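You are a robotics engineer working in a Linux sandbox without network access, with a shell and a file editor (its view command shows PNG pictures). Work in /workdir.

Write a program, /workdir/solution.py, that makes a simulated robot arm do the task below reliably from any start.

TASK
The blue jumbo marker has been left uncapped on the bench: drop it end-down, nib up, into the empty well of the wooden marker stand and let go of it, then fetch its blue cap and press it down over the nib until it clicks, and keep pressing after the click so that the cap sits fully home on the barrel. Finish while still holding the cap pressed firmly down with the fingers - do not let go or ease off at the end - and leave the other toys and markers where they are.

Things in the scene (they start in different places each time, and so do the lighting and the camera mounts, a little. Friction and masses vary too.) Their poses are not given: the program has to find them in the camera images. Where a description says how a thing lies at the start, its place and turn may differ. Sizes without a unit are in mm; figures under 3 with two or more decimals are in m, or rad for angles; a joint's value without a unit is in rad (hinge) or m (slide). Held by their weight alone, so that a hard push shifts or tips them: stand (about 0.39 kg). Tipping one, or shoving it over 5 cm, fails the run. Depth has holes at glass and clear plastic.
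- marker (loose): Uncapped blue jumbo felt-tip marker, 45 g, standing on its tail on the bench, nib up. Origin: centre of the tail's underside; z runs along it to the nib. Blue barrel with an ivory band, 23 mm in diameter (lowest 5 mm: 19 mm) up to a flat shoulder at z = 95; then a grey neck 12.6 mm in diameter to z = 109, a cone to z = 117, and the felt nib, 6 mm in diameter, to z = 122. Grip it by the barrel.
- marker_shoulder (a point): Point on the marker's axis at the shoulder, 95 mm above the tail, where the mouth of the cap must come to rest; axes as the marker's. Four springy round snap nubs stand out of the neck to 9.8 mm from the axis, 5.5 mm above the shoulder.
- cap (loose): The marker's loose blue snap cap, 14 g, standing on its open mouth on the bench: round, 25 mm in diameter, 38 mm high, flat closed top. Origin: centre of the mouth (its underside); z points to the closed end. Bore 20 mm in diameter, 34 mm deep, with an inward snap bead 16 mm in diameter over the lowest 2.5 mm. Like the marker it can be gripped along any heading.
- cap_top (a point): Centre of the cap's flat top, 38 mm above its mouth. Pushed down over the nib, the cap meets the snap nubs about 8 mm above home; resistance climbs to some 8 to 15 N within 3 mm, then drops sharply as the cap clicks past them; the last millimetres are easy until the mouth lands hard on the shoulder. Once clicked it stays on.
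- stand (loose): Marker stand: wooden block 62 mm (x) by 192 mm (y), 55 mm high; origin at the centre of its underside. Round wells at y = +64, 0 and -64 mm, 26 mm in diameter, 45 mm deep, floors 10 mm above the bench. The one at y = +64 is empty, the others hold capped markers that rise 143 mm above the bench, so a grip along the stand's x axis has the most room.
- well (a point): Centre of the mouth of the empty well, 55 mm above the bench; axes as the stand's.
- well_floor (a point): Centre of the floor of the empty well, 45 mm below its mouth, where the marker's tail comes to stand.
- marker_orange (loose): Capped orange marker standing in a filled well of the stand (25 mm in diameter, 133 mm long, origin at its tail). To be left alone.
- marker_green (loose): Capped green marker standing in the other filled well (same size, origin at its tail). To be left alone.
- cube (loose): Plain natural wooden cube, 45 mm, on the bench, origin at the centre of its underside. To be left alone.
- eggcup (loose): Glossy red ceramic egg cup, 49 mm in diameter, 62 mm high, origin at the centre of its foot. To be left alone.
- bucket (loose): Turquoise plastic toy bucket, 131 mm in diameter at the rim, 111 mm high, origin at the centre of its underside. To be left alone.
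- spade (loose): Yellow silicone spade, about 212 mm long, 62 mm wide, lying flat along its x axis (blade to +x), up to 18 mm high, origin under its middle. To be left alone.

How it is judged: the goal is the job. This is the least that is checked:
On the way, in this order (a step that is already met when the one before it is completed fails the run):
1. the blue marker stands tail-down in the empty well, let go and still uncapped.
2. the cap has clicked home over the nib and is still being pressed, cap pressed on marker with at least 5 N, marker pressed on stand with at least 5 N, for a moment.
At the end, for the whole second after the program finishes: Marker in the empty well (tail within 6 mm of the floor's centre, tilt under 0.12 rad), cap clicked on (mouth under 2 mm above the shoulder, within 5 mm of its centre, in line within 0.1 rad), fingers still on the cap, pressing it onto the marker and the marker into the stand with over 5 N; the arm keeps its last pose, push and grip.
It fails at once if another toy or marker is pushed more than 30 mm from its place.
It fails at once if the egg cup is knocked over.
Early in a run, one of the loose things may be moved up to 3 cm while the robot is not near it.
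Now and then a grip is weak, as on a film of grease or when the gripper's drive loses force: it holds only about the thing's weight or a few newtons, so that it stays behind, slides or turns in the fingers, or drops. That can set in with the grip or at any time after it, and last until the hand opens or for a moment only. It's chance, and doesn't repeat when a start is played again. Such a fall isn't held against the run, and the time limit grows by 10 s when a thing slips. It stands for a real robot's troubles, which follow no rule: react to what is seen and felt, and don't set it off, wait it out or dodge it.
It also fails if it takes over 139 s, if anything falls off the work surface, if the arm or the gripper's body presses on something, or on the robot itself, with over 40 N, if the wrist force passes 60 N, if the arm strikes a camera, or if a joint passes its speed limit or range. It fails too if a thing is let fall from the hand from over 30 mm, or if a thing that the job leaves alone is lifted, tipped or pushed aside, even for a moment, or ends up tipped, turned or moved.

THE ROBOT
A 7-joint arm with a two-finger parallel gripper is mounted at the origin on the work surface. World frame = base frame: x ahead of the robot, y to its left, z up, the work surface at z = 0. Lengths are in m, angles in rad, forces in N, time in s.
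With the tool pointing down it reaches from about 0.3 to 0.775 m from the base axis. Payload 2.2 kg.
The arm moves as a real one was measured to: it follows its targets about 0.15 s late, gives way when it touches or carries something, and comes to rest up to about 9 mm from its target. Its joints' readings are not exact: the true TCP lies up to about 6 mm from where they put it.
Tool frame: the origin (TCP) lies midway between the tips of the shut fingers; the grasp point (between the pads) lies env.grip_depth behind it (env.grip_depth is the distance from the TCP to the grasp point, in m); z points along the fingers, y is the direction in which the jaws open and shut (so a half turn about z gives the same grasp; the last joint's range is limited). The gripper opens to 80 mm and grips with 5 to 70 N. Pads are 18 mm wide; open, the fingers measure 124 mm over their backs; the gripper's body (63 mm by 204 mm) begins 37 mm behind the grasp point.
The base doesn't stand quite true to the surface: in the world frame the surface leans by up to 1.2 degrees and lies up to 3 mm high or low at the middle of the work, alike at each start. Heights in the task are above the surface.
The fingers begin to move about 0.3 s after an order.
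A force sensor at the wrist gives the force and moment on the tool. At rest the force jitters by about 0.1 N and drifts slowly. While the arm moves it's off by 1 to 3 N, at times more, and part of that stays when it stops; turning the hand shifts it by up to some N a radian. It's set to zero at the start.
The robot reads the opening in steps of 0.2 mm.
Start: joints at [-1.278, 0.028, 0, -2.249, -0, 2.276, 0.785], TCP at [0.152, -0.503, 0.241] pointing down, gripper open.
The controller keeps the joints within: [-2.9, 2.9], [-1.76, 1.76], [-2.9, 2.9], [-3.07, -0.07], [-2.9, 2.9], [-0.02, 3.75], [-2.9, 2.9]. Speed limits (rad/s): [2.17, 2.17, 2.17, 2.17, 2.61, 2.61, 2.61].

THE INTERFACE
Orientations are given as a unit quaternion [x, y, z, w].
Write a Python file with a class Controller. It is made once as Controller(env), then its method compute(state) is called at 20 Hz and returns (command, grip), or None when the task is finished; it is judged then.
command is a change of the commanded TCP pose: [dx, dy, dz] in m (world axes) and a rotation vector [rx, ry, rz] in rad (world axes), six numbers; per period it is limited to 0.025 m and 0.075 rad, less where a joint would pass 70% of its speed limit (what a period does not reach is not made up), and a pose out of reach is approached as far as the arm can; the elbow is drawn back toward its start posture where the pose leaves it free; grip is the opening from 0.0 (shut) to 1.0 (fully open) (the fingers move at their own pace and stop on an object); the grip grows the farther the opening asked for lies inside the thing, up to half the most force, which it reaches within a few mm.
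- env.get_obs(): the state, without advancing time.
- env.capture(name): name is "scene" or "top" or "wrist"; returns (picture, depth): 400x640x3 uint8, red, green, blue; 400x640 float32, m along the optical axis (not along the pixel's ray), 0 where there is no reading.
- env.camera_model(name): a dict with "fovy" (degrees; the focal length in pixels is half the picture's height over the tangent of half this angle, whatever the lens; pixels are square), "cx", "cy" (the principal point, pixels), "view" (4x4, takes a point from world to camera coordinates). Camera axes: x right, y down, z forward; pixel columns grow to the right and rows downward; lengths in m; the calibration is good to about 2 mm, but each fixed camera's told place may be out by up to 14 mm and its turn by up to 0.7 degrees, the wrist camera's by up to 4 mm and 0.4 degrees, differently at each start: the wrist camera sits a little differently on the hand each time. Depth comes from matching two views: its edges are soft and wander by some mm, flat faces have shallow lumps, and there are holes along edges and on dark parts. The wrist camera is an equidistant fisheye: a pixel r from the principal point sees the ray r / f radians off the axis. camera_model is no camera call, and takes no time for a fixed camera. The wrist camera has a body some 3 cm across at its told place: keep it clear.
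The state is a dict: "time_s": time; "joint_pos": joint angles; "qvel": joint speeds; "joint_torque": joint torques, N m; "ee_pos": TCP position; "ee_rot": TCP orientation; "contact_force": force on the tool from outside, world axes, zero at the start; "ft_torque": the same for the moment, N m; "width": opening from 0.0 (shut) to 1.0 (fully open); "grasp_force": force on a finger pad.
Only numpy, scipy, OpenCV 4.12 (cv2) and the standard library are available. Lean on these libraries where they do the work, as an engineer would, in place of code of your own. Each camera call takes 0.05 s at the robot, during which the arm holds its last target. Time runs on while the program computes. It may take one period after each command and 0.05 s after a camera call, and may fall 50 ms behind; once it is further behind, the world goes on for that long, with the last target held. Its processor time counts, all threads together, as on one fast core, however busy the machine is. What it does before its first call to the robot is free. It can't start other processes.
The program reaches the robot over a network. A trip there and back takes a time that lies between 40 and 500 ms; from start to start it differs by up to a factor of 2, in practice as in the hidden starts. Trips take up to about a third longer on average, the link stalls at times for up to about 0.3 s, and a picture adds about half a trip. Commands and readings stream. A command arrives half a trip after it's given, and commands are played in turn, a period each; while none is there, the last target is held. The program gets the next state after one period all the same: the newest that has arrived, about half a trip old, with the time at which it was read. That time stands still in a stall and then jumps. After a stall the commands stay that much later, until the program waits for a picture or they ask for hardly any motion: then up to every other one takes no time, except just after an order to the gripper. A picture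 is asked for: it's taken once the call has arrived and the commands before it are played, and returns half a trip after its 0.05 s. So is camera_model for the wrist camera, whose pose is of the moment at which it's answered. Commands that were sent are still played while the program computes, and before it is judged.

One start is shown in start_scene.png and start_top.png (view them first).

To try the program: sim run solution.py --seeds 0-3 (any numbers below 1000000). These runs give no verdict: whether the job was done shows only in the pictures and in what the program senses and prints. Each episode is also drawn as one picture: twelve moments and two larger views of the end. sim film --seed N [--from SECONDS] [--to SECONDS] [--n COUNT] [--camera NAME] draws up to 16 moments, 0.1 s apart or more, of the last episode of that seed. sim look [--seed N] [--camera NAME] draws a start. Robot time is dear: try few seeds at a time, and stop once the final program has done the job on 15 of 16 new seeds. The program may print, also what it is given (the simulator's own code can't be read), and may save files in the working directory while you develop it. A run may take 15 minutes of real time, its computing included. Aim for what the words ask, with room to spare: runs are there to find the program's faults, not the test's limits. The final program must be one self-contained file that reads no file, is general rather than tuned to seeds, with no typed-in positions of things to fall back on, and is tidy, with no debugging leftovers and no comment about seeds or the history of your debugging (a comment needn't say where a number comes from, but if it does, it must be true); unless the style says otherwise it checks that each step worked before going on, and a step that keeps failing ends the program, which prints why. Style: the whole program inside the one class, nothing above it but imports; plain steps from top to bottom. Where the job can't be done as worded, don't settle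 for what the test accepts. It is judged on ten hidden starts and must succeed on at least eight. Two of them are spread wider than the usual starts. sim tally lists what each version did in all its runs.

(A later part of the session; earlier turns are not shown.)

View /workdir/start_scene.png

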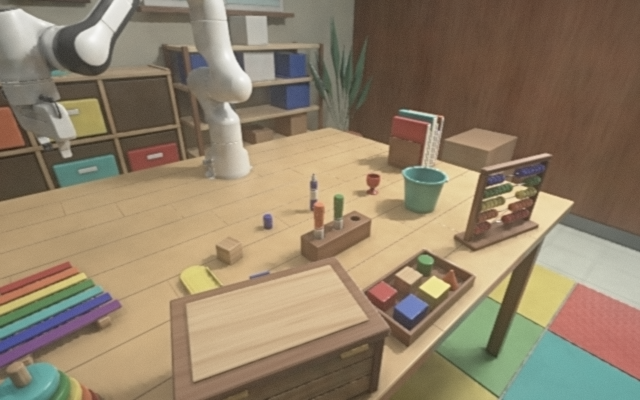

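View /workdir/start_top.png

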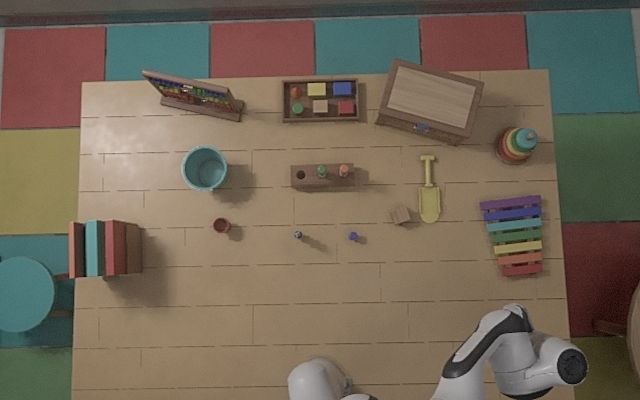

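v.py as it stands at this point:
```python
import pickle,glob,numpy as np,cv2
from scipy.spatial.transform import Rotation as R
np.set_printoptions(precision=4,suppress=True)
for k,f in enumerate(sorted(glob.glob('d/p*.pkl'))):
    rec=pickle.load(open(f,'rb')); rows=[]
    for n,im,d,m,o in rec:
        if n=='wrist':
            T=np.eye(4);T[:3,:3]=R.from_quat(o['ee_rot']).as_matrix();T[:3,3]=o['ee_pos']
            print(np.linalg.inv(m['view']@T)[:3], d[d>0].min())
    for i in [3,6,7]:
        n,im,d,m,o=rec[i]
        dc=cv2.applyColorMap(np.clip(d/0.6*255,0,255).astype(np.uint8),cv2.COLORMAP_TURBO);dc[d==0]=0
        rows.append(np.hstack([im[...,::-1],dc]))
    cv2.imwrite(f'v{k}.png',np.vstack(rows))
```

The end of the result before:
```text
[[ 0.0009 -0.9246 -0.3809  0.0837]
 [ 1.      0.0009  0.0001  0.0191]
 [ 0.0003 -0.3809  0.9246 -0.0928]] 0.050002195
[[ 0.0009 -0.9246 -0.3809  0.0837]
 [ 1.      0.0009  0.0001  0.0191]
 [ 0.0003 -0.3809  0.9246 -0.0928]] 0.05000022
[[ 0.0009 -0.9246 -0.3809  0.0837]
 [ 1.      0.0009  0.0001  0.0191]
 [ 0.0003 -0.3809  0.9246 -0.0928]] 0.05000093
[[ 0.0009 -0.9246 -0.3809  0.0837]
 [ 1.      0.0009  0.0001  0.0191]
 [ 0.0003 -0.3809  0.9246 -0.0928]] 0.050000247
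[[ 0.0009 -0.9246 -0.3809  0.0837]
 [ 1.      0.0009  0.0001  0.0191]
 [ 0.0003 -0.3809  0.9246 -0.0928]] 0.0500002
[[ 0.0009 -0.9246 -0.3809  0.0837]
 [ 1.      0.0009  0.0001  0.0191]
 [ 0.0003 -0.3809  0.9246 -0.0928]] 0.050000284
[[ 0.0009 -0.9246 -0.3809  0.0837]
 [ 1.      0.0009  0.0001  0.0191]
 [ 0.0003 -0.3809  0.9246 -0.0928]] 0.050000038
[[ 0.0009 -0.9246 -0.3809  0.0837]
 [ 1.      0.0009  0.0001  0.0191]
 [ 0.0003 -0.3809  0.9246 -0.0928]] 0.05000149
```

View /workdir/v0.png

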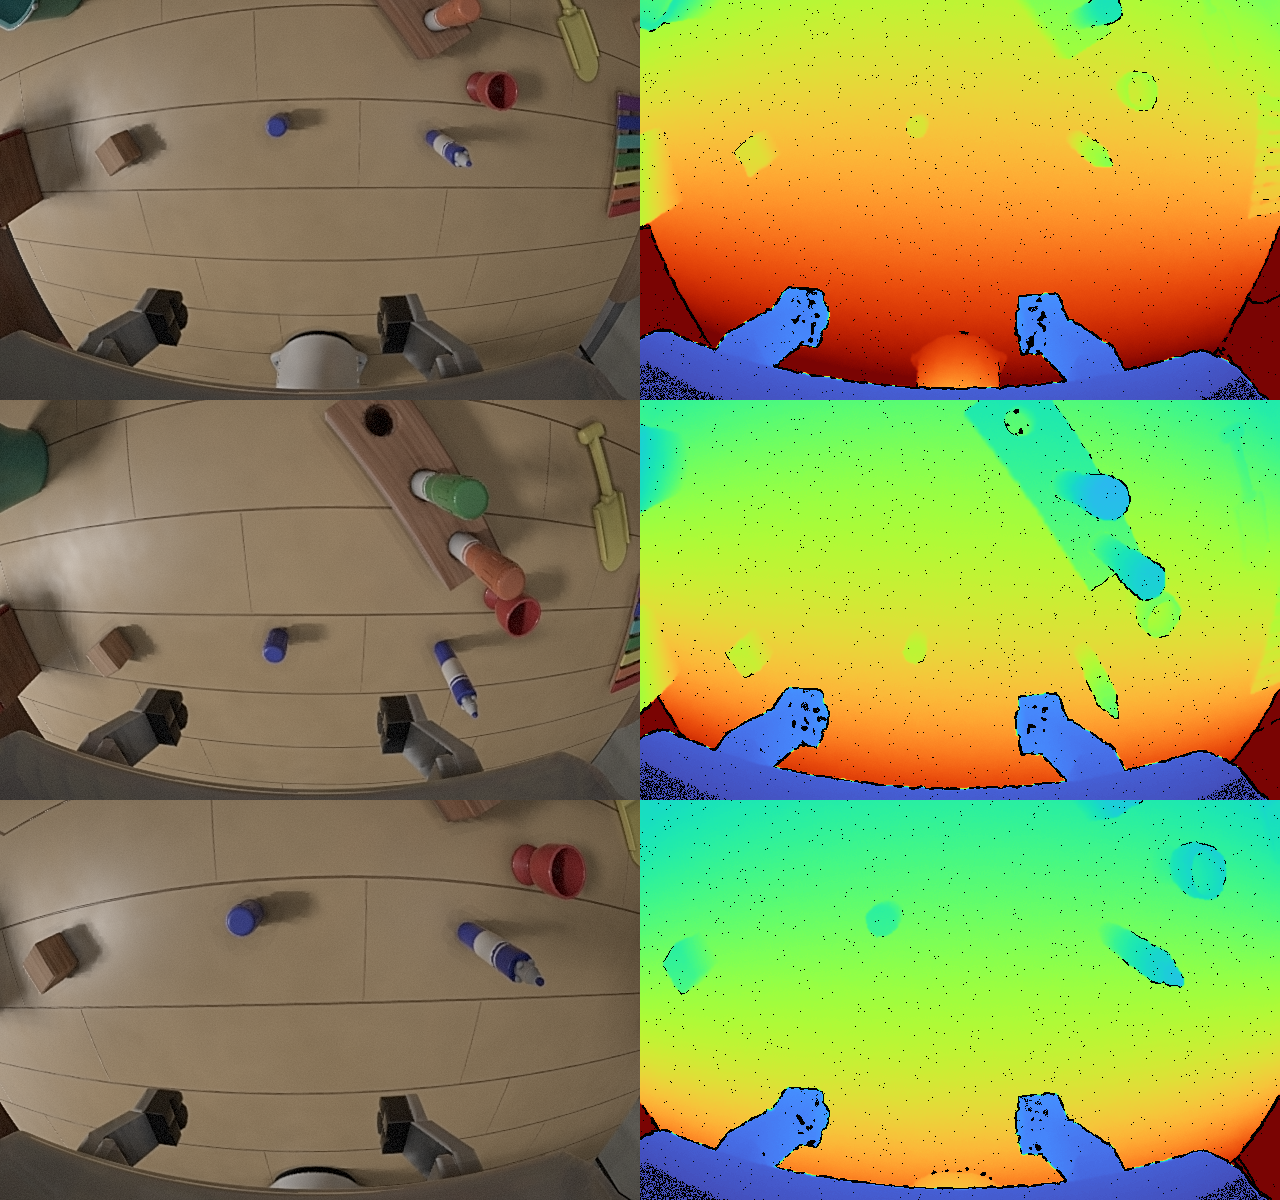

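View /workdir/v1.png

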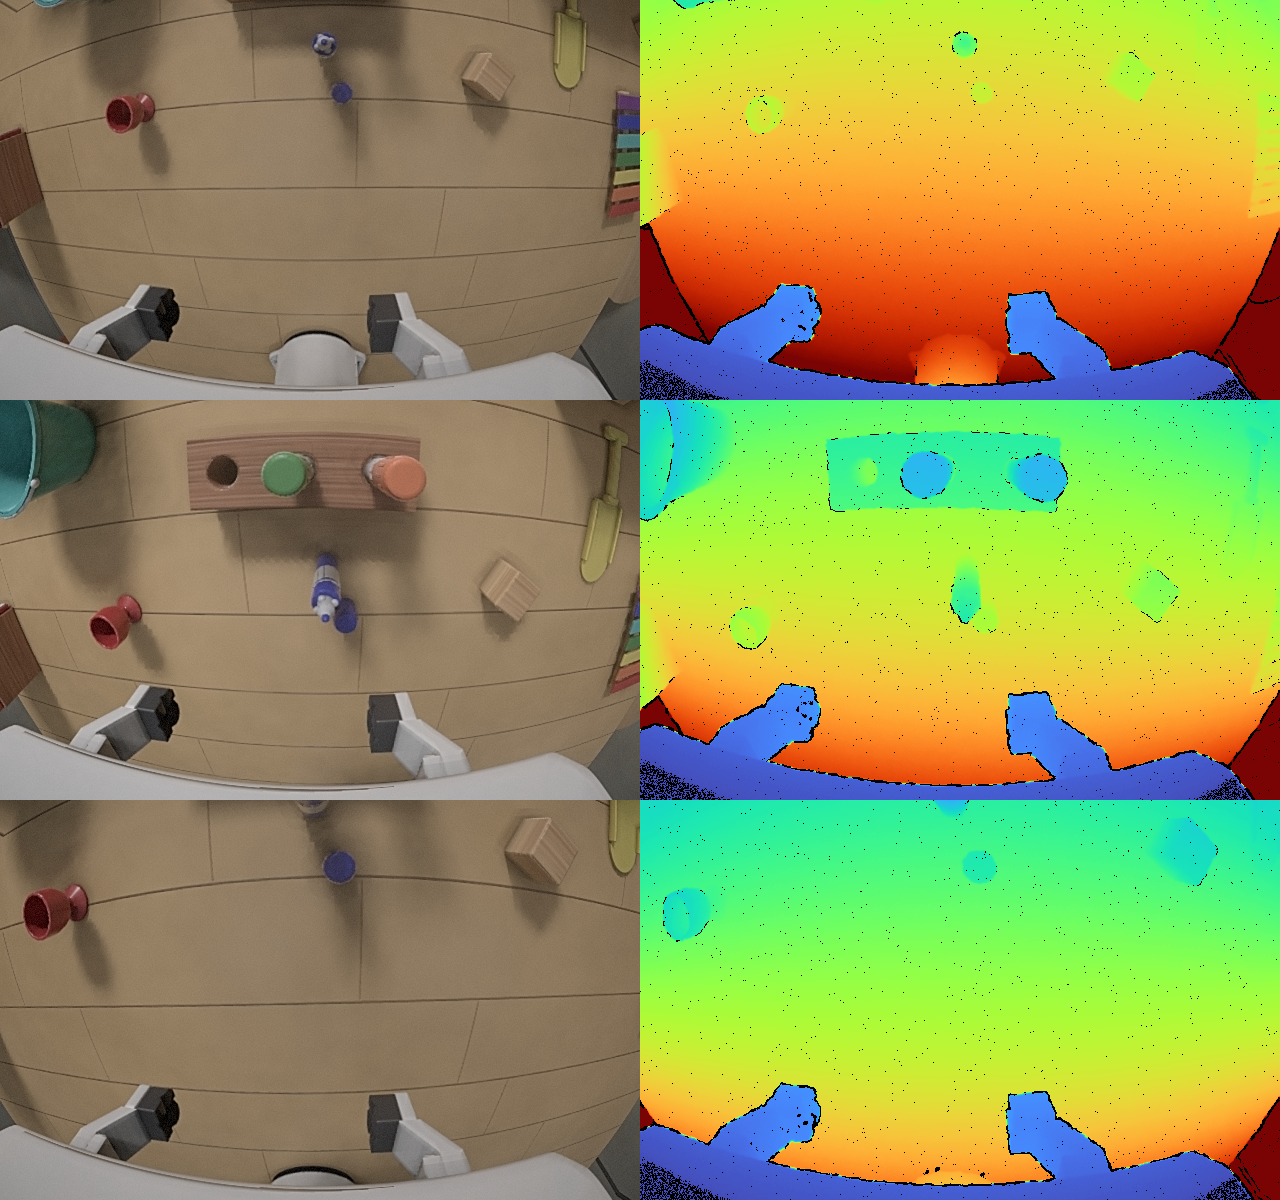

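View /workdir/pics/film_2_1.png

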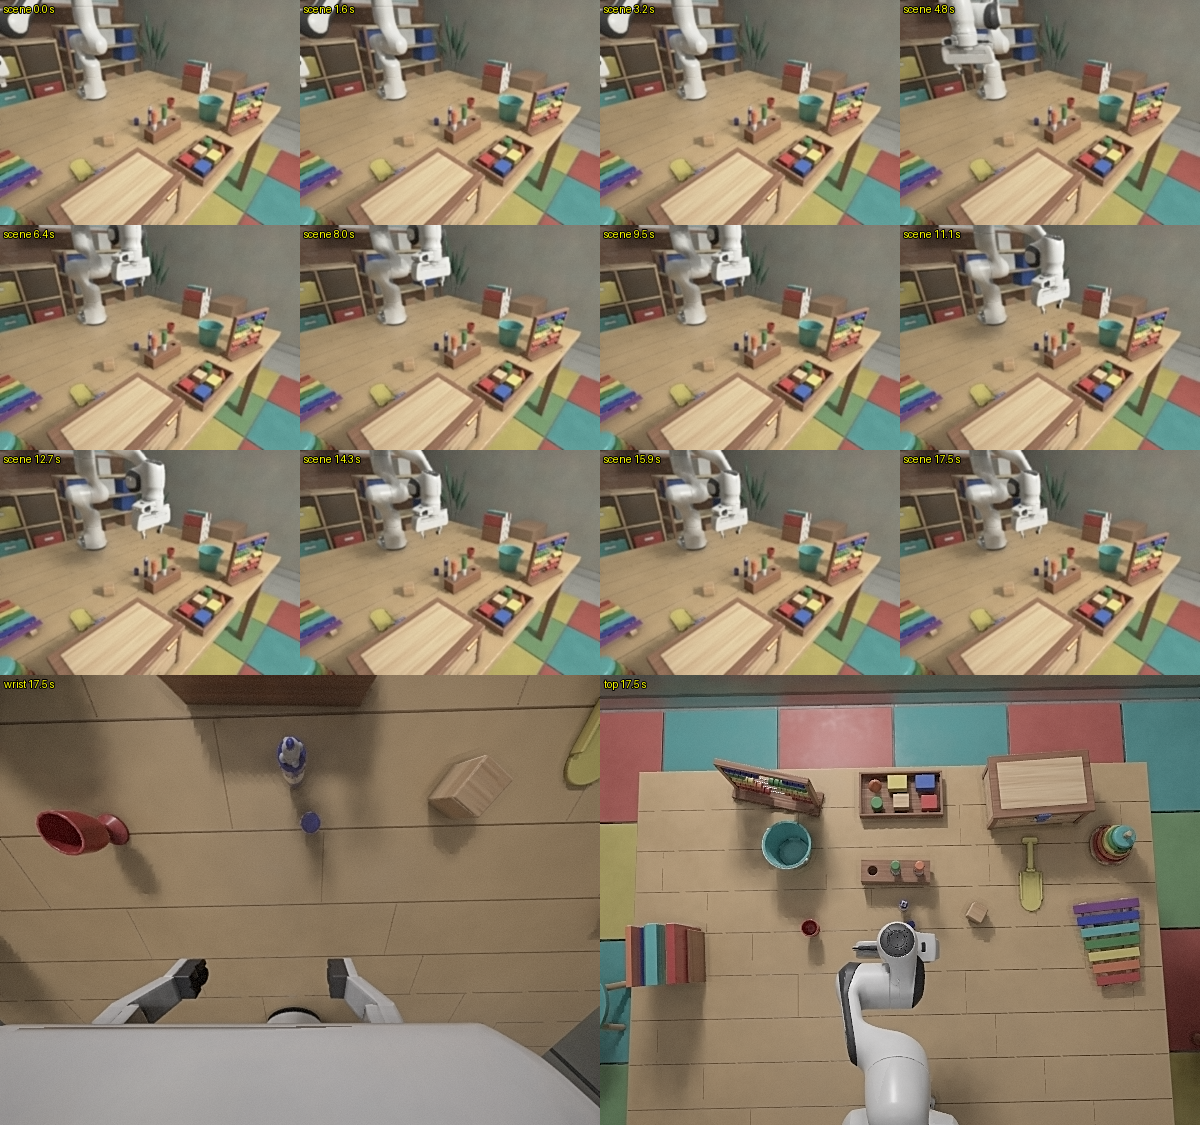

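```bash
cd /workdir; for i in $(seq 0 23); do sim look --seed $i --camera top; done 2>&1 | tail -3; ls pics
```

```text
picture: /workdir/pics/look_22.png
picture: /workdir/pics/look_23.png
picture: /workdir/pics/look_24.png
film_2_0.png
film_2_1.png
look_1.png
look_10.png
look_11.png
look_12.png
look_13.png
look_14.png
look_15.png
look_16.png
look_17.png
look_18.png
look_19.png
look_2.png
look_20.png
look_21.png
look_22.png
look_23.png
look_24.png
look_3.png
look_4.png
look_5.png
look_6.png
look_7.png
look_8.png
look_9.png
```

```bash
cd /workdir; python3 -c "
import cv2,numpy as np
ims=[cv2.imread(f'pics/look_{i}.png') for i in range(1,25)]
print(ims[0].shape)
h,w=ims[0].shape[:2]
ims=[cv2.putText(cv2.resize(m[int(h*.12):int(h*.8),int(w*.2):int(w*.8)],(384,272)),str(i),(5,20),0,.7,(255,255,255),2) for i,m in enumerate(ims)]
cv2.imwrite('m.png',np.vstack([np.hstack(ims[i:i+4]) for i in range(0,24,4)]))"
```

View /workdir/m.png

```text
(400, 640, 3)
```

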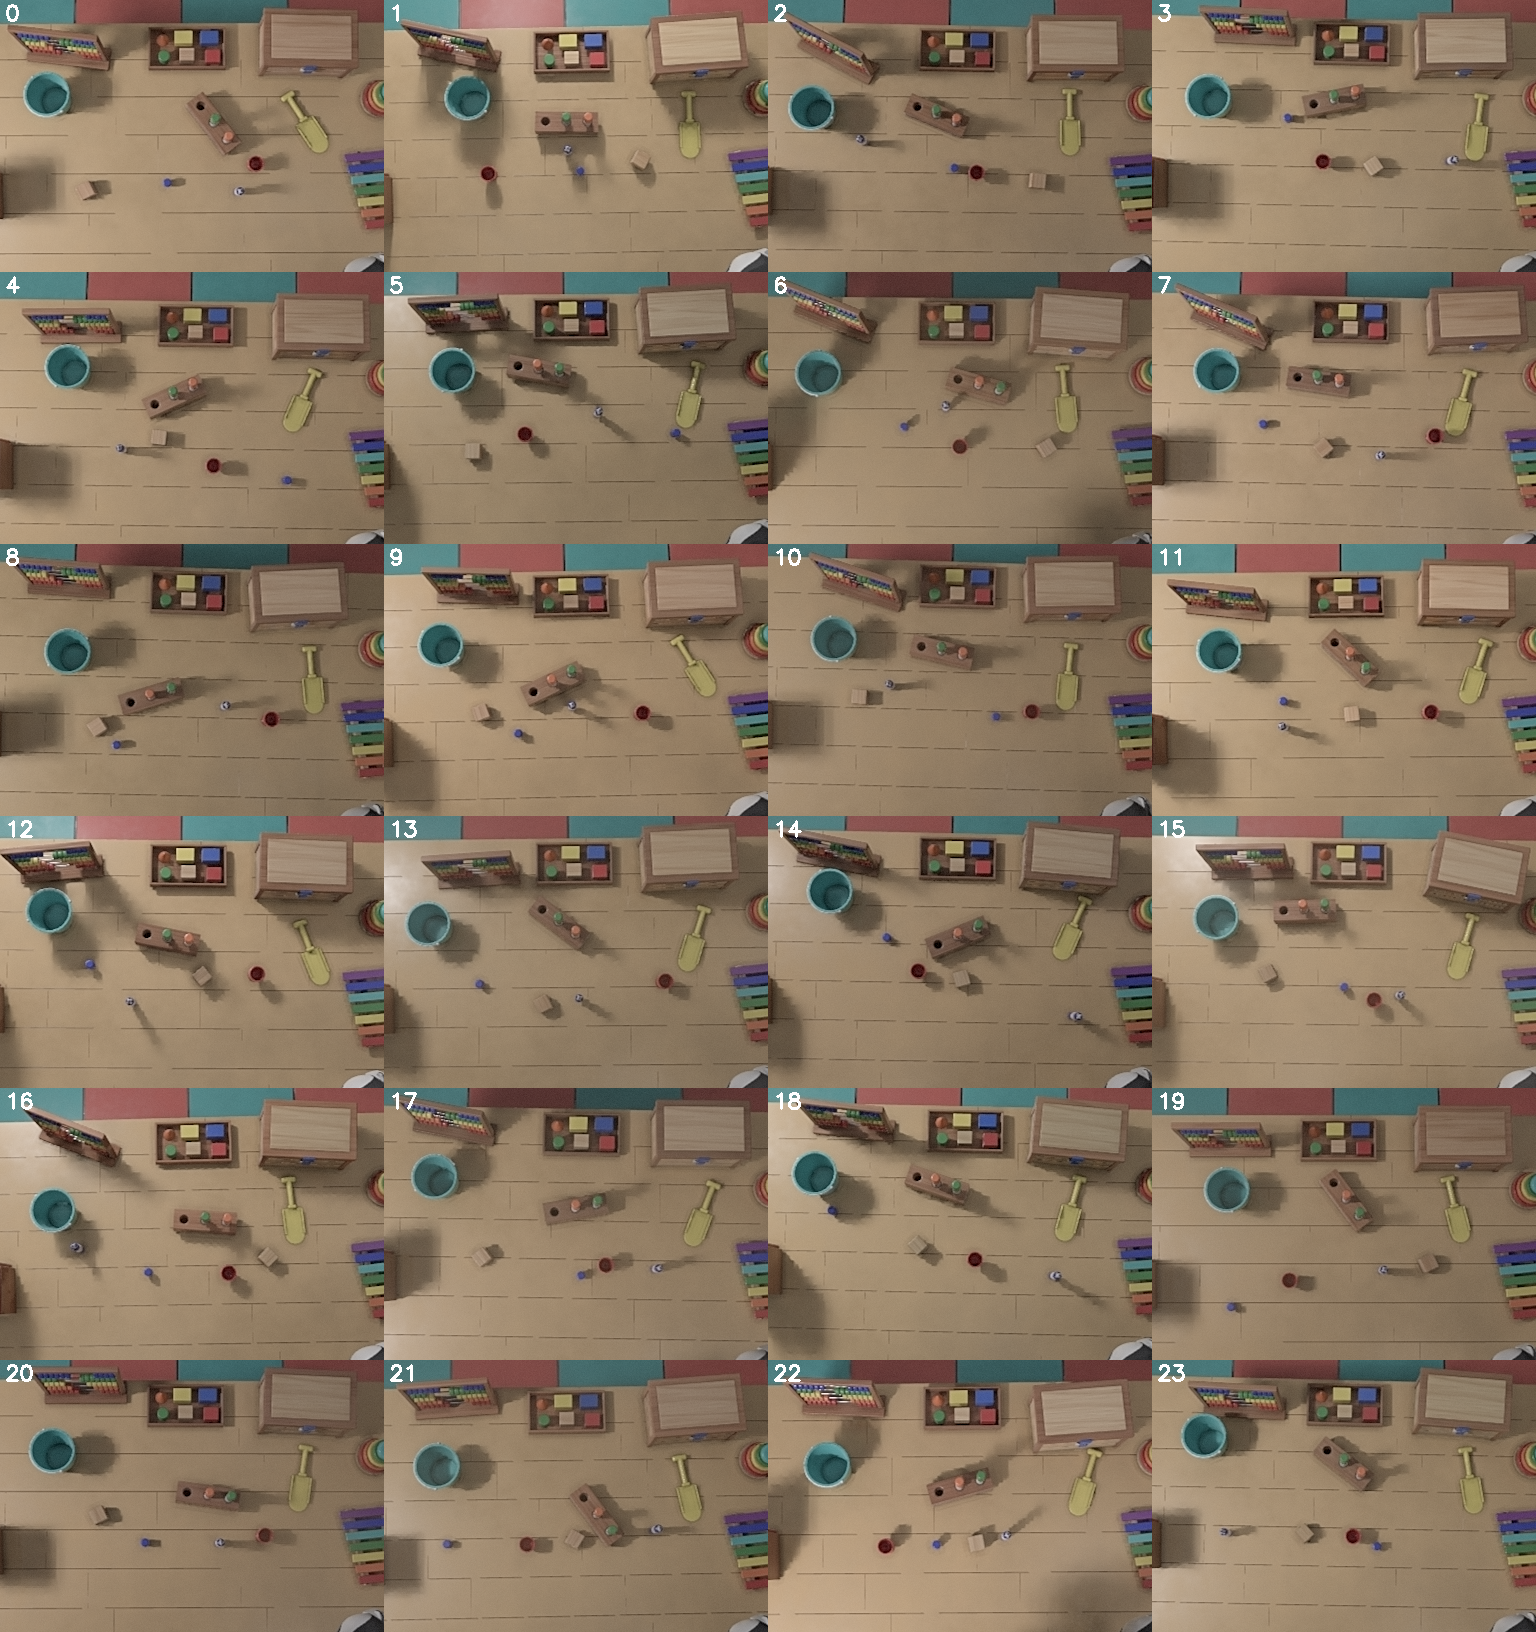

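```bash
cd /workdir; cat > u.py <<'E'
import pickle,glob,numpy as np,cv2
from scipy.spatial.transform import Rotation as R
np.set_printoptions(precision=4,suppress=True,linewidth=160)
def rays(m,fish):
    f=200/np.tan(np.radians(m['fovy'])/2)
    u,v=np.meshgrid((np.arange(640)-m['cx'])/f,(np.arange(400)-m['cy'])/f)
    r=np.hypot(u,v); k=np.tan(r)/r if fish else 1
    return np.dstack([u*k,v*k,np.ones_like(u)])
def cloud(n,d,m):
    T=np.linalg.inv(m['view']); return (rays(m,n=='wrist')*d[...,None])@T[:3,:3].T+T[:3,3]
def plot(a,b,c,ra,rb,s=6,grid=10):
    W,H=int((ra[1]-ra[0])*s),int((rb[1]-rb[0])*s); im=np.full((H,W,3),255,np.uint8)
    for g in range(-1000,1000,grid):
        col=(0,0,255) if g==0 else (220,220,220)
        cv2.line(im,(int((g-ra[0])*s),0),(int((g-ra[0])*s),H),col);cv2.line(im,(0,int((g-rb[0])*s)),(W,int((g-rb[0])*s)),col)
    for x,y,k in zip(a,b,c): cv2.circle(im,(int((x-ra[0])*s),int((y-rb[0])*s)),1,[int(q) for q in k[::-1]],-1)
    return im
E
cat > v.py <<'E'
from u import *
rows=[];r2=[]
for k,f in enumerate(sorted(glob.glob('d/p*.pkl'))):
    rec=pickle.load(open(f,'rb')); hs=[]
    for i,(n,im,d,m,o) in enumerate(rec):
        if i==2: continue
        P=cloud(n,d,m); ok=(d>0)&(abs(P[...,2])<.03)&(P[...,0]>.2)&(P[...,0]<.75)&(abs(P[...,1])<.4)
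        Q=P[ok];w=np.ones(len(Q),bool);A=np.c_[Q[:,0]-.5,Q[:,1],np.ones(len(Q))]
        for _ in range(5):
            c=np.linalg.lstsq(A[w],Q[w,2],rcond=None)[0];r=Q[:,2]-A@c;w=abs(r)<2.5*r[w].std()
        print(k,n,c,r[w].std())
        H=P[...,2]-c[0]*(P[...,0]-.5)-c[1]*P[...,1]-c[2]
        if i in(0,6): 
            g=cv2.applyColorMap(np.clip(H/.14*255+20 if i==0 else H/.004*128+128,0,255).astype(np.uint8),cv2.COLORMAP_TURBO);g[d==0]=0;hs.append(g)
        if i==6: print('stand',np.median(H[(abs(H-.055)<.005)&(P[...,0]>.55)&(abs(P[...,1])<.15)]),np.median(H[(abs(H-.143)<.005)]))
    r2.append(np.hstack(hs))
    n,im,d,m,o=rec[3]
    P=(cloud(n,d,m)-o['ee_pos'])@R.from_quat(o['ee_rot']).as_matrix()*1e3
    ok=(d>0)&(d<.16);Q=P[ok];c=im[ok]
    rows.append(np.hstack([plot(Q[:,1],Q[:,0],c,(-70,70),(-30,50)),plot(Q[:,1],Q[:,2],c,(-70,70),(-70,10)),plot(Q[:,0],Q[:,2],c,(-20,40),(-70,10))]))
cv2.imwrite('v0.png',np.vstack(rows));cv2.imwrite('v1.png',np.vstack(r2))
E
python3 v.py
```

View /workdir/v0.png

View /workdir/v1.png

```text
0 top [ 0.0172 -0.0022  0.003 ] 0.003848581377033322
0 scene [0.0102 0.0047 0.013 ] 0.0013605386223123712
0 wrist [ 0.0335 -0.0076  0.0008] 0.0007938521582346915
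0 top [ 0.0166 -0.0017  0.003 ] 0.003863110282112159
0 scene [0.0106 0.0048 0.013 ] 0.0013531705662588498
0 wrist [ 0.0361 -0.0072 -0.0016] 0.0007058177554921027
stand 0.055161355516190516 0.14295158462591095
0 wrist [ 0.0348 -0.0034  0.0012] 0.000674850761882327
1 top [ 0.0179  0.0066 -0.0092] 0.003935368694078037
1 scene [ 0.021   0.003  -0.0082] 0.0015151543444497442
1 wrist [ 0.033  -0.0116  0.0016] 0.0007911885549443527
1 top [ 0.0185  0.0068 -0.0089] 0.003950569193899549
1 scene [ 0.0218  0.0024 -0.0082] 0.0014228919867075912
1 wrist [ 0.0358 -0.0111 -0.001 ] 0.0006959780472112022
stand 0.05493682079812938 0.1425280565460512
1 wrist [ 0.0344 -0.0073  0.0015] 0.0006731576462482031
```

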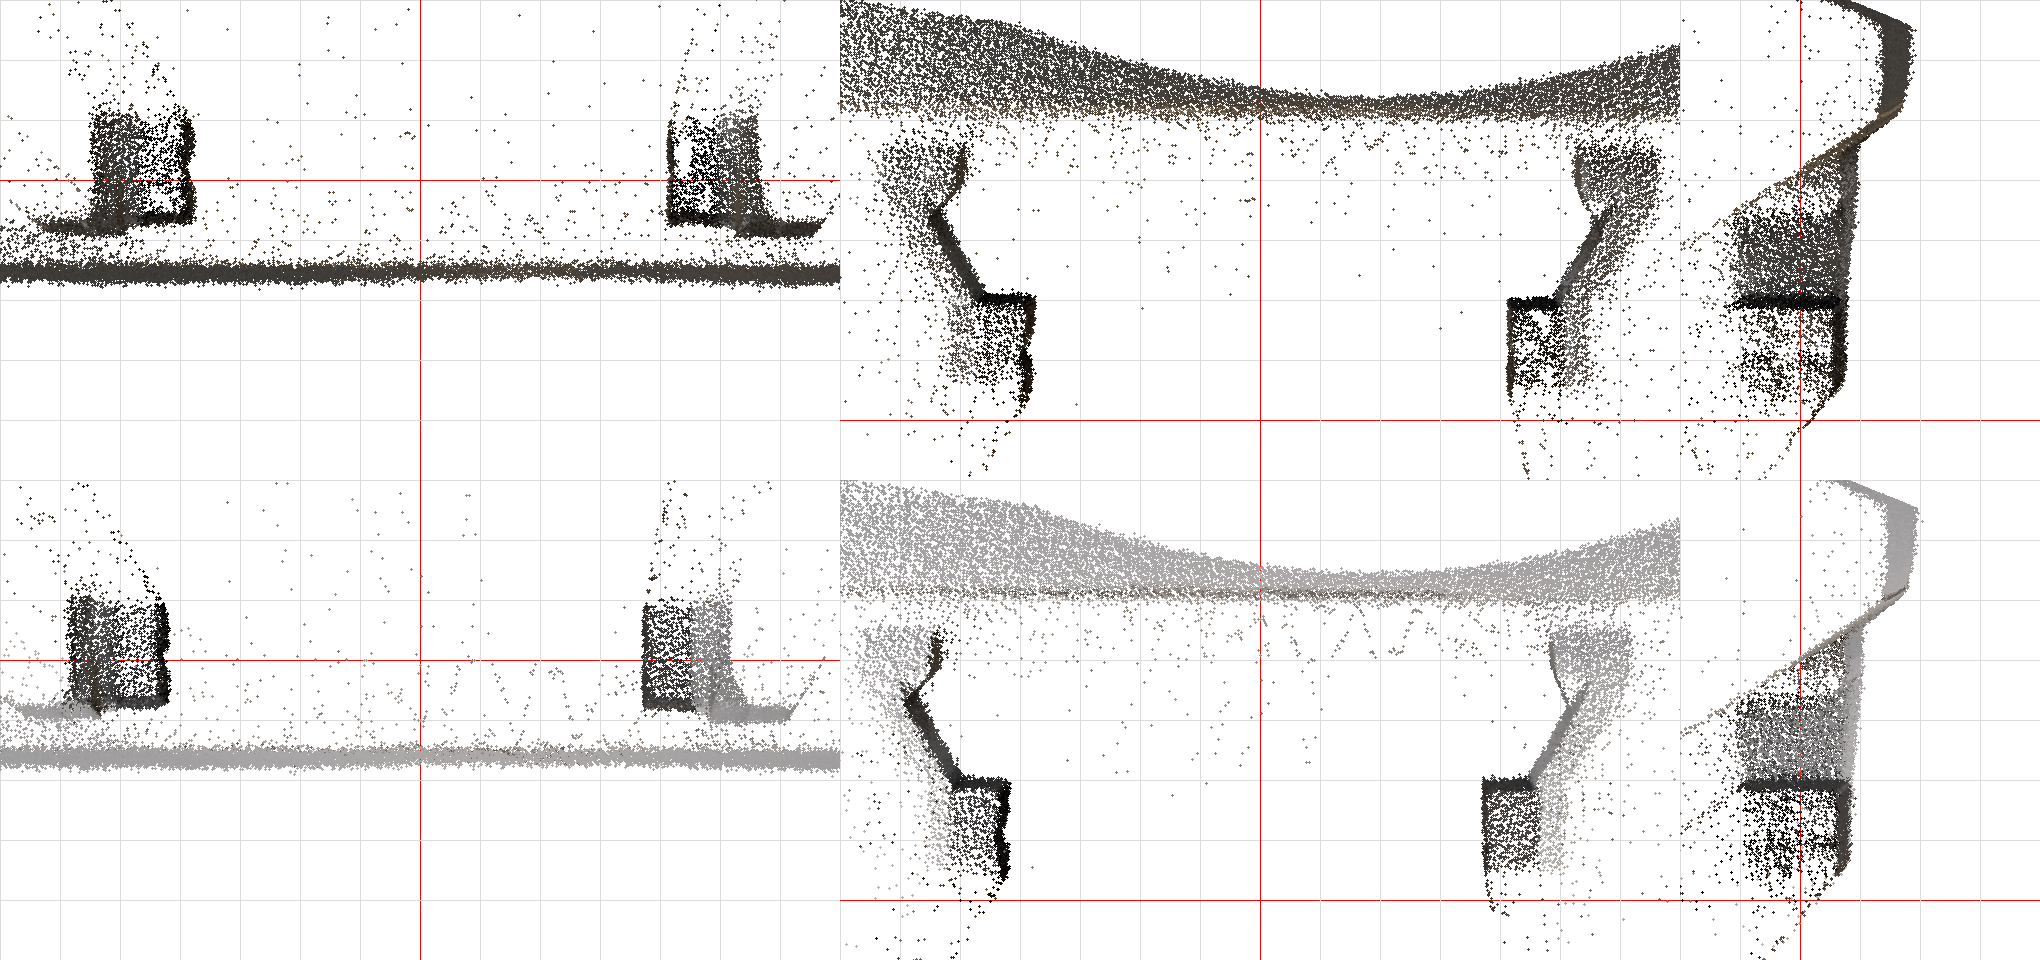

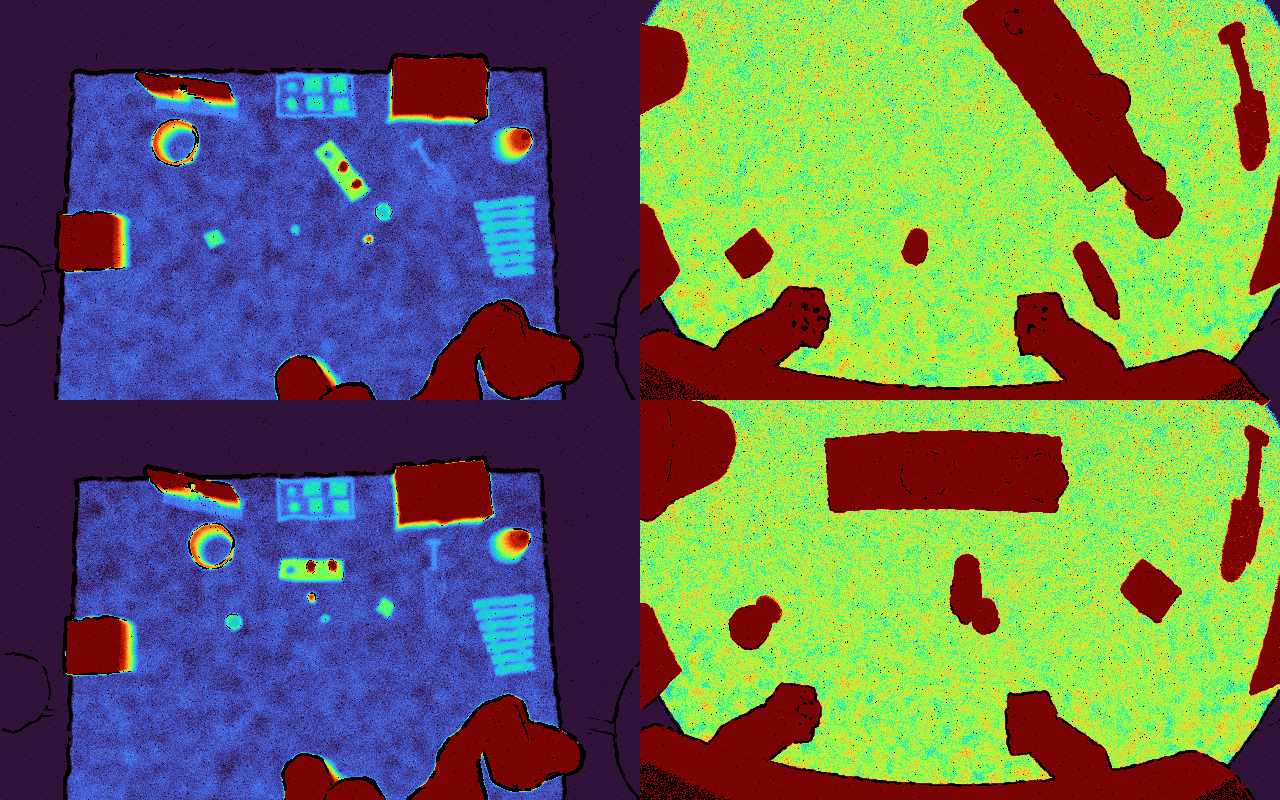

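```bash
cd /workdir; cat > probe2.py <<'E'
import numpy as np, pickle, time, os
from scipy.spatial.transform import Rotation as R
np.set_printoptions(suppress=True,linewidth=200)
class Controller:
    def __init__(s, env):
        s.env=env; s.g=s.run(); s.rec=[]; s.gr=1.
    def compute(s, st):
        s.st=st
        return next(s.g,None)
    def cap(s,n):
        im,d=s.env.capture(n); o=s.env.get_obs(); m=s.env.camera_model(n)
        s.rec.append((n,im,d,m,o))
    def pr(s,p,r): print(round(s.st['time_s'],2),np.round((s.st['ee_pos']-p)*1e3,1),np.round((R.from_quat(s.st['ee_rot'])*r.inv()).as_rotvec()*1e3),'cmd',np.round((s.p-p)*1e3,1),np.round(s.st['contact_force'],1),round(s.st['width']*80,1))
    def to(s,p,r):
        c=np.r_[p-s.p,(r*s.r.inv()).as_rotvec()]; s.p=np.array(p);s.r=r; return c,s.gr
    def go(s,p,rot,v=0.3,w=20,pr=0):
        p=np.array(p,float);p0,r0=s.p,s.r
        d=p-p0; rv=(rot*r0.inv()).as_rotvec()
        n=int(max(np.linalg.norm(d)/v,np.linalg.norm(rv)/0.8)*20*1.5)+4
        for i in range(n+w):
            u=min(1,(i+1)/n);u=3*u*u-2*u**3
            yield s.to(p0+d*u,R.from_rotvec(rv*u)*r0)
            if pr and i%pr==0: s.pr(p,rot)
        s.pr(p,rot)
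    def run(s):
        s.p=np.array(s.st['ee_pos']); s.r=R.from_quat(s.st['ee_rot'])
        dn=R.from_euler('x',np.pi)
        yield from s.go([0.52,0,0.36],R.from_euler('y',-.3)*dn); s.cap('wrist')
        p=np.array([0.56,0.14,0.14])
        yield from s.go(p+[0,0,.1],dn,w=0)
        yield from s.go(p,dn)
        print('integrator')
        for i in range(60):
            e=p-s.st['ee_pos'];er=(dn*R.from_quat(s.st['ee_rot']).inv()).as_rotvec()
            yield s.to(s.p+.06*e,R.from_rotvec(.06*er)*s.r)
            if i%5==4:s.pr(p,dn)
        print('step 3mm')
        p=p+[.003,.003,0]; yield s.to(s.p+[.003,.003,0],s.r)
        for i in range(50):
            e=p-s.st['ee_pos'];er=(dn*R.from_quat(s.st['ee_rot']).inv()).as_rotvec();k=.06*(i>14)
            yield s.to(s.p+k*e,R.from_rotvec(k*er)*s.r)
            if i%5==4:s.pr(p,dn)
        print('dither')
        for i in range(45):
            a=max(0,1-i/24)*np.sin(i*np.pi/3);b=max(0,1-i/24)*np.cos(i*np.pi/3)
            yield s.to(p+[.004*a,.004*b,0],R.from_rotvec([.03*b,-.03*a,0])*dn)
            if i%3==2:s.pr(p,dn)
        print('descend'); s.gr=0
        p[2]=.02
        yield from s.go(p,dn,v=.06,pr=5); s.cap('wrist')
        print('touch')
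        for i in range(150):
            yield s.to(s.p-[0,0,.0004],dn)
            if i%4==0:s.pr(p*[1,1,0],dn)
            if s.st['contact_force'][2]>16:break
        for i in range(20):
            yield s.to(s.p,dn)
            if i%4==0:s.pr(p*[1,1,0],dn)
        s.cap('wrist')
        pickle.dump(s.rec,open('/workdir/d/q.pkl','wb'))
E
sim run probe2.py --seeds 0; python3 -c "
from u import *
rec=pickle.load(open('d/q.pkl','rb'))
cv2.imwrite('v0.png',np.hstack([r[1][...,::-1] for r in rec]))
for n,im,d,m,o in rec:
    P=cloud(n,d,m); ok=(d>0)&(abs(P[...,2])<.02)&(P[...,0]>.3)&(P[...,0]<.75)&(abs(P[...,1])<.4)
    Q=P[ok]-o['ee_pos'];w=np.ones(len(Q),bool);A=np.c_[Q[:,0],Q[:,1],np.ones(len(Q))]
    for _ in range(8):
        c=np.linalg.lstsq(A[w],Q[w,2],rcond=None)[0];r=Q[:,2]-A@c;w=abs(r)<2.5*r[w].std()
    print(c,o['ee_pos'],r[w].std())
"
```

View /workdir/v0.png

```text
seed 0: ran (30.17 s)
  peaks (forces smoothed over 0.04 s; joint_speed as a share of its limit): {'wrist_N': 20.94, 'joint_speed': 0.3}
  printed:
    4.15 [-6.2 -0.3 -1. ] [ 6. 16.  8.] cmd [0. 0. 0.] [-0.9  0.3 -0.1] 80.0
    6.29 [-28.7 -67.8  59.7] [  13. -169.   16.] cmd [0. 0. 0.] [-2.2 -1.7  1. ] 80.0
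    8.0 [-2.5 -1.  -3.4] [ 4. 22.  7.] cmd [0. 0. 0.] [-0.6  0.1 -0. ] 80.0
    integrator
    8.25 [-2.3 -1.4 -3.6] [-0. 21.  8.] cmd [0.7 0.4 1.1] [-0.4 -0.3  0.3] 80.0
    8.49 [-2.  -1.8 -3.8] [-4. 21.  8.] cmd [1.4 0.8 2.2] [-0.4 -0.1  0.1] 80.0
    8.75 [-0.9 -1.7 -3.5] [-7. 15. 10.] cmd [1.9 1.4 3.3] [-0.4  0.  -0.1] 80.0
    8.99 [ 0.4 -1.5 -2.7] [-10.   8.  11.] cmd [2.  1.9 4.2] [-0.8 -0.4  0.4] 80.0
    9.24 [ 1.5 -1.  -1.4] [-10.   3.  10.] cmd [1.7 2.3 4.9] [-0.8 -0.2 -0.1] 80.0
    9.5 [ 2.2 -0.3 -0.4] [-8. -1.  6.] cmd [1.2 2.5 5.2] [-0.8 -0.2 -0.3] 80.0
    9.75 [2.5 0.2 0.4] [-6. -3.  1.] cmd [0.5 2.5 5.2] [-0.8 -0.8 -0.1] 80.0
    9.99 [2.6 0.6 0.7] [-4. -3. -3.] cmd [-0.3  2.4  5. ] [-0.8 -0.3  0.1] 80.0
    10.25 [2.5 0.9 0.8] [-2. -2. -8.] cmd [-1.1  2.2  4.8] [-0.9 -0.3  0.3] 80.0
    10.49 [2.  0.9 0.6] [ -1.  -1. -11.] cmd [-1.8  1.9  4.6] [-0.6 -0.4 -0.1] 80.0
    10.75 [1.1 0.7 0.4] [ -0.   0. -14.] cmd [-2.3  1.7  4.4] [-0.8 -0.2  0.3] 80.0
    11.0 [0.4 0.5 0.1] [ -1.   1. -15.] cmd [-2.5  1.5  4.3] [-0.2  0.  -0.3] 80.0
    step 3mm
    11.3 [-3.3 -2.7 -0. ] [ -1.   1. -16.] cmd [-2.5  1.5  4.3] [-0.8 -0.3 -0.1] 80.0
    11.54 [-3.4 -2.3  0.1] [ -1.  -1. -14.] cmd [-2.5  1.5  4.3] [-0.6 -0.6 -0.5] 80.0
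    11.79 [-3.5 -0.2  0.2] [ -0.  -2. -12.] cmd [-2.5  1.5  4.3] [-0.3 -0.1 -0.5] 80.0
    12.04 [-3.3 -0.8  0.2] [ -1.  -3. -14.] cmd [-1.5  1.6  4.3] [-0.2 -0.2 -0.1] 80.0
    12.29 [-3.3 -0.6  0.1] [ -1.  -3. -14.] cmd [-0.5  1.8  4.2] [-0.4 -0.1 -0.2] 80.0
    12.54 [-3.2 -0.8  0.1] [ -1.  -3. -11.] cmd [0.5 2.1 4.2] [-0.2 -0.  -0.2] 80.0
    12.8 [-2.6 -0.6  0.7] [ 0. -4. -7.] cmd [1.4 2.3 4.1] [-0.3  0.4  0. ] 80.0
    13.04 [-1.9 -0.5  1.3] [ 1. -5. -4.] cmd [2.1 2.5 3.8] [-0.2 -0.2  0.3] 80.0
    13.29 [-1.2 -0.4  1.9] [ 2. -7. -0.] cmd [2.5 2.6 3.3] [-0.5 -0.2 -0.2] 80.0
    13.55 [-0.8 -0.3  2.2] [ 2. -7.  2.] cmd [2.8 2.7 2.7] [-0.9  0.  -0. ] 80.0
    dither
    13.69 [-0.6 -0.3  2.4] [ 2. -8.  3.] cmd [ 3.2 -1.8  0. ] [-0.6  0.1  0.2] 80.0
    13.84 [-0.5 -0.2  2.4] [ 2. -8.  3.] cmd [-2.7  1.6  0. ] [-0.7 -0.3 -0.2] 80.0
    13.99 [-0.5 -0.2  2.5] [ 2. -8.  3.] cmd [ 2.3 -1.3  0. ] [-0.7 -0.3  0.2] 80.0
    14.14 [-0.7 -0.   2.1] [ 6. -6. -2.] cmd [-1.9  1.1  0. ] [-0.6  0.5 -0.4] 80.0
    14.29 [-1.5 -2.5  0.9] [-1. -1. -3.] cmd [ 1.4 -0.8  0. ] [-0.6 -0.2 -0.2] 80.0
    14.44 [-2.2 -1.7  0.6] [ 1.  1. -5.] cmd [-1.   0.6  0. ] [-0.5 -0.1 -0.3] 80.0
    14.59 [-2.1 -1.9  0.6] [-0.  1. -5.] cmd [ 0.6 -0.3  0. ] [-0.7  0.1 -0.4] 80.0
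    14.74 [-2.1 -1.8  0.6] [-0.  1. -5.] cmd [-0.1  0.1  0. ] [-0.6 -0.4 -0.4] 80.0
    14.89 [-2.1 -1.8  0.6] [-0.  1. -5.] cmd [0. 0. 0.] [-0.7 -0.3  0.2] 80.0
    15.04 [-2.1 -1.8  0.6] [-0.  1. -5.] cmd [0. 0. 0.] [-0.8 -0.3 -0.3] 80.0
    15.19 [-2.1 -1.8  0.6] [-0.  1. -5.] cmd [0. 0. 0.] [-0.5 -0.1 -0.1] 80.0
    15.34 [-2.1 -1.8  0.6] [-0.  1. -5.] cmd [0. 0. 0.] [-0.8 -0.4 -0.1] 80.0
    15.49 [-2.1 -1.8  0.6] [-0.  1. -5.] cmd [0. 0. 0.] [-0.6 -0.4 -0.2] 80.0
    15.65 [-2.1 -1.7  0.6] [-0.  1. -5.] cmd [0. 0. 0.] [-0.4 -0.7 -0.1] 80.0
    15.79 [-2.2 -1.7  0.6] [-0.  1. -5.] cmd [0. 0. 0.] [-0.3 -0.3 -0.2] 80.0
    descend
    15.85 [ -2.2  -1.7 120.6] [-0.  1. -5.] cmd [  0.    0.  119.9] [-0.6 -0.2  0.1] 80.0
    16.09 [ -2.2  -1.7 120.6] [-0.  1. -5.] cmd [  0.   0. 117.] [-0.6 -0.4  0.1] 80.0
    16.35 [ -2.2  -1.6 120.6] [-0.  1. -5.] cmd [  0.    0.  110.6] [-0.6 -0.2 -0. ] 80.0
    16.59 [ -2.5  -1.7 119.7] [-1.  2. -5.] cmd [  0.    0.  101.2] [-0.8 -0.4 -0.2] 73.9
    16.84 [ -4.4  -2.1 113.8] [-3. 12. -5.] cmd [ 0.   0.  89.7] [0.2 0.  0.1] 49.5
    17.09 [ -5.7  -2.4 105.3] [-4. 19. -5.] cmd [ 0.   0.  76.7] [-0.3 -0.2  1. ] 24.6
    17.35 [-5.8 -2.4 93.5] [-4. 21. -5.] cmd [ 0.   0.  62.8] [-0.5 -0.4 -0.5] 1.4
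    17.59 [-6.  -2.4 81.1] [-4. 21. -5.] cmd [ 0.   0.  48.8] [-0.8  0.5 -0.7] 0.5
    17.84 [-6.5 -2.4 67.4] [-3. 21. -5.] cmd [ 0.   0.  35.4] [-0.3  0.5  0.2] 0.5
    18.1 [-7.2 -2.6 53.1] [-3. 21. -5.] cmd [ 0.   0.  23.1] [-1.1 -0.4 -0. ] 0.5
    18.35 [-7.4 -2.5 39.8] [-2. 21. -5.] cmd [ 0.   0.  12.8] [-0.3 -0.3  0.4] 0.5
    18.59 [-7.3 -2.5 27.8] [-2. 21. -6.] cmd [0.  0.  5.2] [-1.2  0.3  0.5] 0.5
    18.84 [-7.1 -2.4 17.2] [-1. 21. -6.] cmd [0.  0.  0.8] [-1.1  0.5 -0.5] 0.5
    19.1 [-6.8 -2.3  8.8] [-1. 21. -6.] cmd [0. 0. 0.] [-0.4 -0.2  0.1] 0.5
    19.34 [-6.5 -2.2  4. ] [-1. 21. -6.] cmd [0. 0. 0.] [-0.9 -0.1 -0.8] 0.5
    19.6 [-6.1 -2.1  2.7] [-1. 21. -6.] cmd [0. 0. 0.] [-0.3  0.2 -0.1] 0.5
    19.84 [-5.9 -2.   2.8] [-1. 20. -6.] cmd [0. 0. 0.] [-0.3  0.3  0.1] 0.5
    19.99 [-5.9 -2.   2.8] [-1. 20. -6.] cmd [0. 0. 0.] [-0.2  0.2  0.2] 0.5
    touch
    21.08 [-5.9 -2.  22.8] [-1. 20. -6.] cmd [ 0.   0.  19.6] [-0.5 -0.   0. ] 0.5
    21.28 [-5.9 -2.  22.8] [-1. 20. -6.] cmd [ 0.  0. 18.] [-0.4  0.4  0.2] 0.5
    21.48 [-5.9 -2.  22.8] [-1. 20. -6.] cmd [ 0.   0.  16.4] [-0.4  0.2  0.2] 0.5
    21.68 [-6.  -2.1 22.4] [-1. 21. -6.] cmd [ 0.   0.  14.8] [-0.3  0.4 -0.2] 0.5
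    21.88 [-6.3 -2.1 20.7] [-1. 21. -6.] cmd [ 0.   0.  13.2] [-0.5  0.   0.6] 0.5
    22.08 [-6.3 -2.1 19. ] [-1. 21. -6.] cmd [ 0.   0.  11.6] [-0.5 -0.1  0.5] 0.5
    22.29 [-6.3 -2.1 17.4] [-1. 21. -6.] cmd [ 0.  0. 10.] [-0.6  0.  -0.1] 0.5
    22.48 [-6.3 -2.1 15.9] [-1. 21. -6.] cmd [0.  0.  8.4] [-0.7 -0.1  0.3] 0.5
    22.69 [-6.3 -2.1 14.2] [-1. 21. -6.] cmd [0.  0.  6.8] [-0.6 -0.1  0.1] 0.5
    22.89 [-6.3 -2.1 12.7] [-1. 21. -6.] cmd [0.  0.  5.2] [-0.1  0.6  0.2] 0.5
    23.09 [-6.3 -2.1 11.1] [-1. 21. -6.] cmd [0.  0.  3.6] [-0.5 -0.3  0.2] 0.5
    23.28 [-6.3 -2.1  9.6] [-1. 21. -6.] cmd [0. 0. 2.] [-0.9 -0.2  0.1] 0.5
    23.48 [-6.3 -2.1  8. ] [-0. 21. -6.] cmd [0.  0.  0.4] [-0.4  0.2  0.1] 0.5
    23.68 [-6.3 -2.1  6.4] [-0. 21. -6.] cmd [ 0.   0.  -1.2] [-1.3 -0.1  0.4] 0.5
    23.89 [-6.3 -2.1  4.7] [-0. 21. -6.] cmd [ 0.   0.  -2.8] [-0.5 -0.1 -0.2] 0.5
    24.09 [-6.3 -2.1  3.1] [-0. 21. -6.] cmd [ 0.   0.  -4.4] [-0.4 -0.  -0.4] 0.5
    24.28 [-6.3 -2.1  1.6] [-0. 21. -6.] cmd [ 0.  0. -6.] [0.  0.1 0.1] 0.5
    24.49 [-6.3 -2.  -0. ] [-0. 21. -6.] cmd [ 0.   0.  -7.6] [-0.6 -0.3  0.1] 0.5
    24.69 [-6.3 -2.  -1.6] [-0. 21. -6.] cmd [ 0.   0.  -9.2] [-0.9  0.3  0.2] 0.5
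    24.88 [-6.2 -2.  -1.9] [-0. 21. -6.] cmd [  0.    0.  -10.8] [-2.4 -0.1  3.2] 0.5
    25.09 [-6.2 -2.  -2. ] [-0. 21. -6.] cmd [  0.    0.  -12.4] [-2.7 -0.2  4. ] 0.5
    25.28 [-6.3 -2.  -2. ] [-0. 21. -6.] cmd [  0.   0. -14.] [-2.9 -0.6  5.8] 0.5
    25.48 [-6.3 -2.  -2.1] [-0. 22. -6.] cmd [  0.    0.  -15.6] [-3.1 -0.3  7.2] 0.5
    25.68 [-6.3 -2.1 -2.1] [-0. 22. -6.] cmd [  0.    0.  -17.2] [-3.4 -0.3  8.4] 0.5
    25.88 [-6.3 -2.1 -2.2] [-0. 22. -6.] cmd [  0.    0.  -18.8] [-3.7 -0.5 10.2] 0.5
    26.08 [-6.4 -2.1 -2.2] [-0. 22. -6.] cmd [  0.    0.  -20.4] [-4.4 -0.6 11.9] 0.5
    26.29 [-6.4 -2.1 -2.3] [-0. 22. -6.] cmd [  0.   0. -22.] [-4.6 -0.8 13.3] 0.5
    26.49 [-6.4 -2.1 -2.3] [-0. 22. -6.] cmd [  0.    0.  -23.6] [-5.1 -0.8 15.3] 0.5
    26.68 [-6.4 -2.1 -2.3] [-0. 22. -6.] cmd [  0.    0.  -24.8] [-5.7 -1.  16.8] 0.5
    26.89 [-6.4 -2.1 -2.4] [-0. 22. -6.] cmd [  0.    0.  -24.8] [-6.1 -1.1 18.6] 0.5
    26.92 [-6.4 -2.1 -2.4] [-0. 22. -6.] cmd [  0.    0.  -24.8] [-6.1 -1.3 18.7] 0.5
    27.28 [-6.5 -2.1 -2.4] [-0. 22. -6.] cmd [  0.    0.  -24.8] [-6.8 -1.3 20.3] 0.5
    27.49 [-6.5 -2.1 -2.4] [-0. 22. -6.] cmd [  0.    0.  -24.8] [-6.4 -1.2 20.4] 0.5
seed 0 drawn, picture: /workdir/pics/film_3_0.png
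1 run
[ 0.0347 -0.012  -0.3589] [ 0.5137 -0.0002  0.3588] 0.0008379011940865636
[ 0.0369  0.0019 -0.023 ] [0.5571 0.141  0.0228] 0.0005456903599929552
[0.036  0.0023 0.002 ] [ 0.5565  0.1409 -0.0024] 0.0005341983612962204
```

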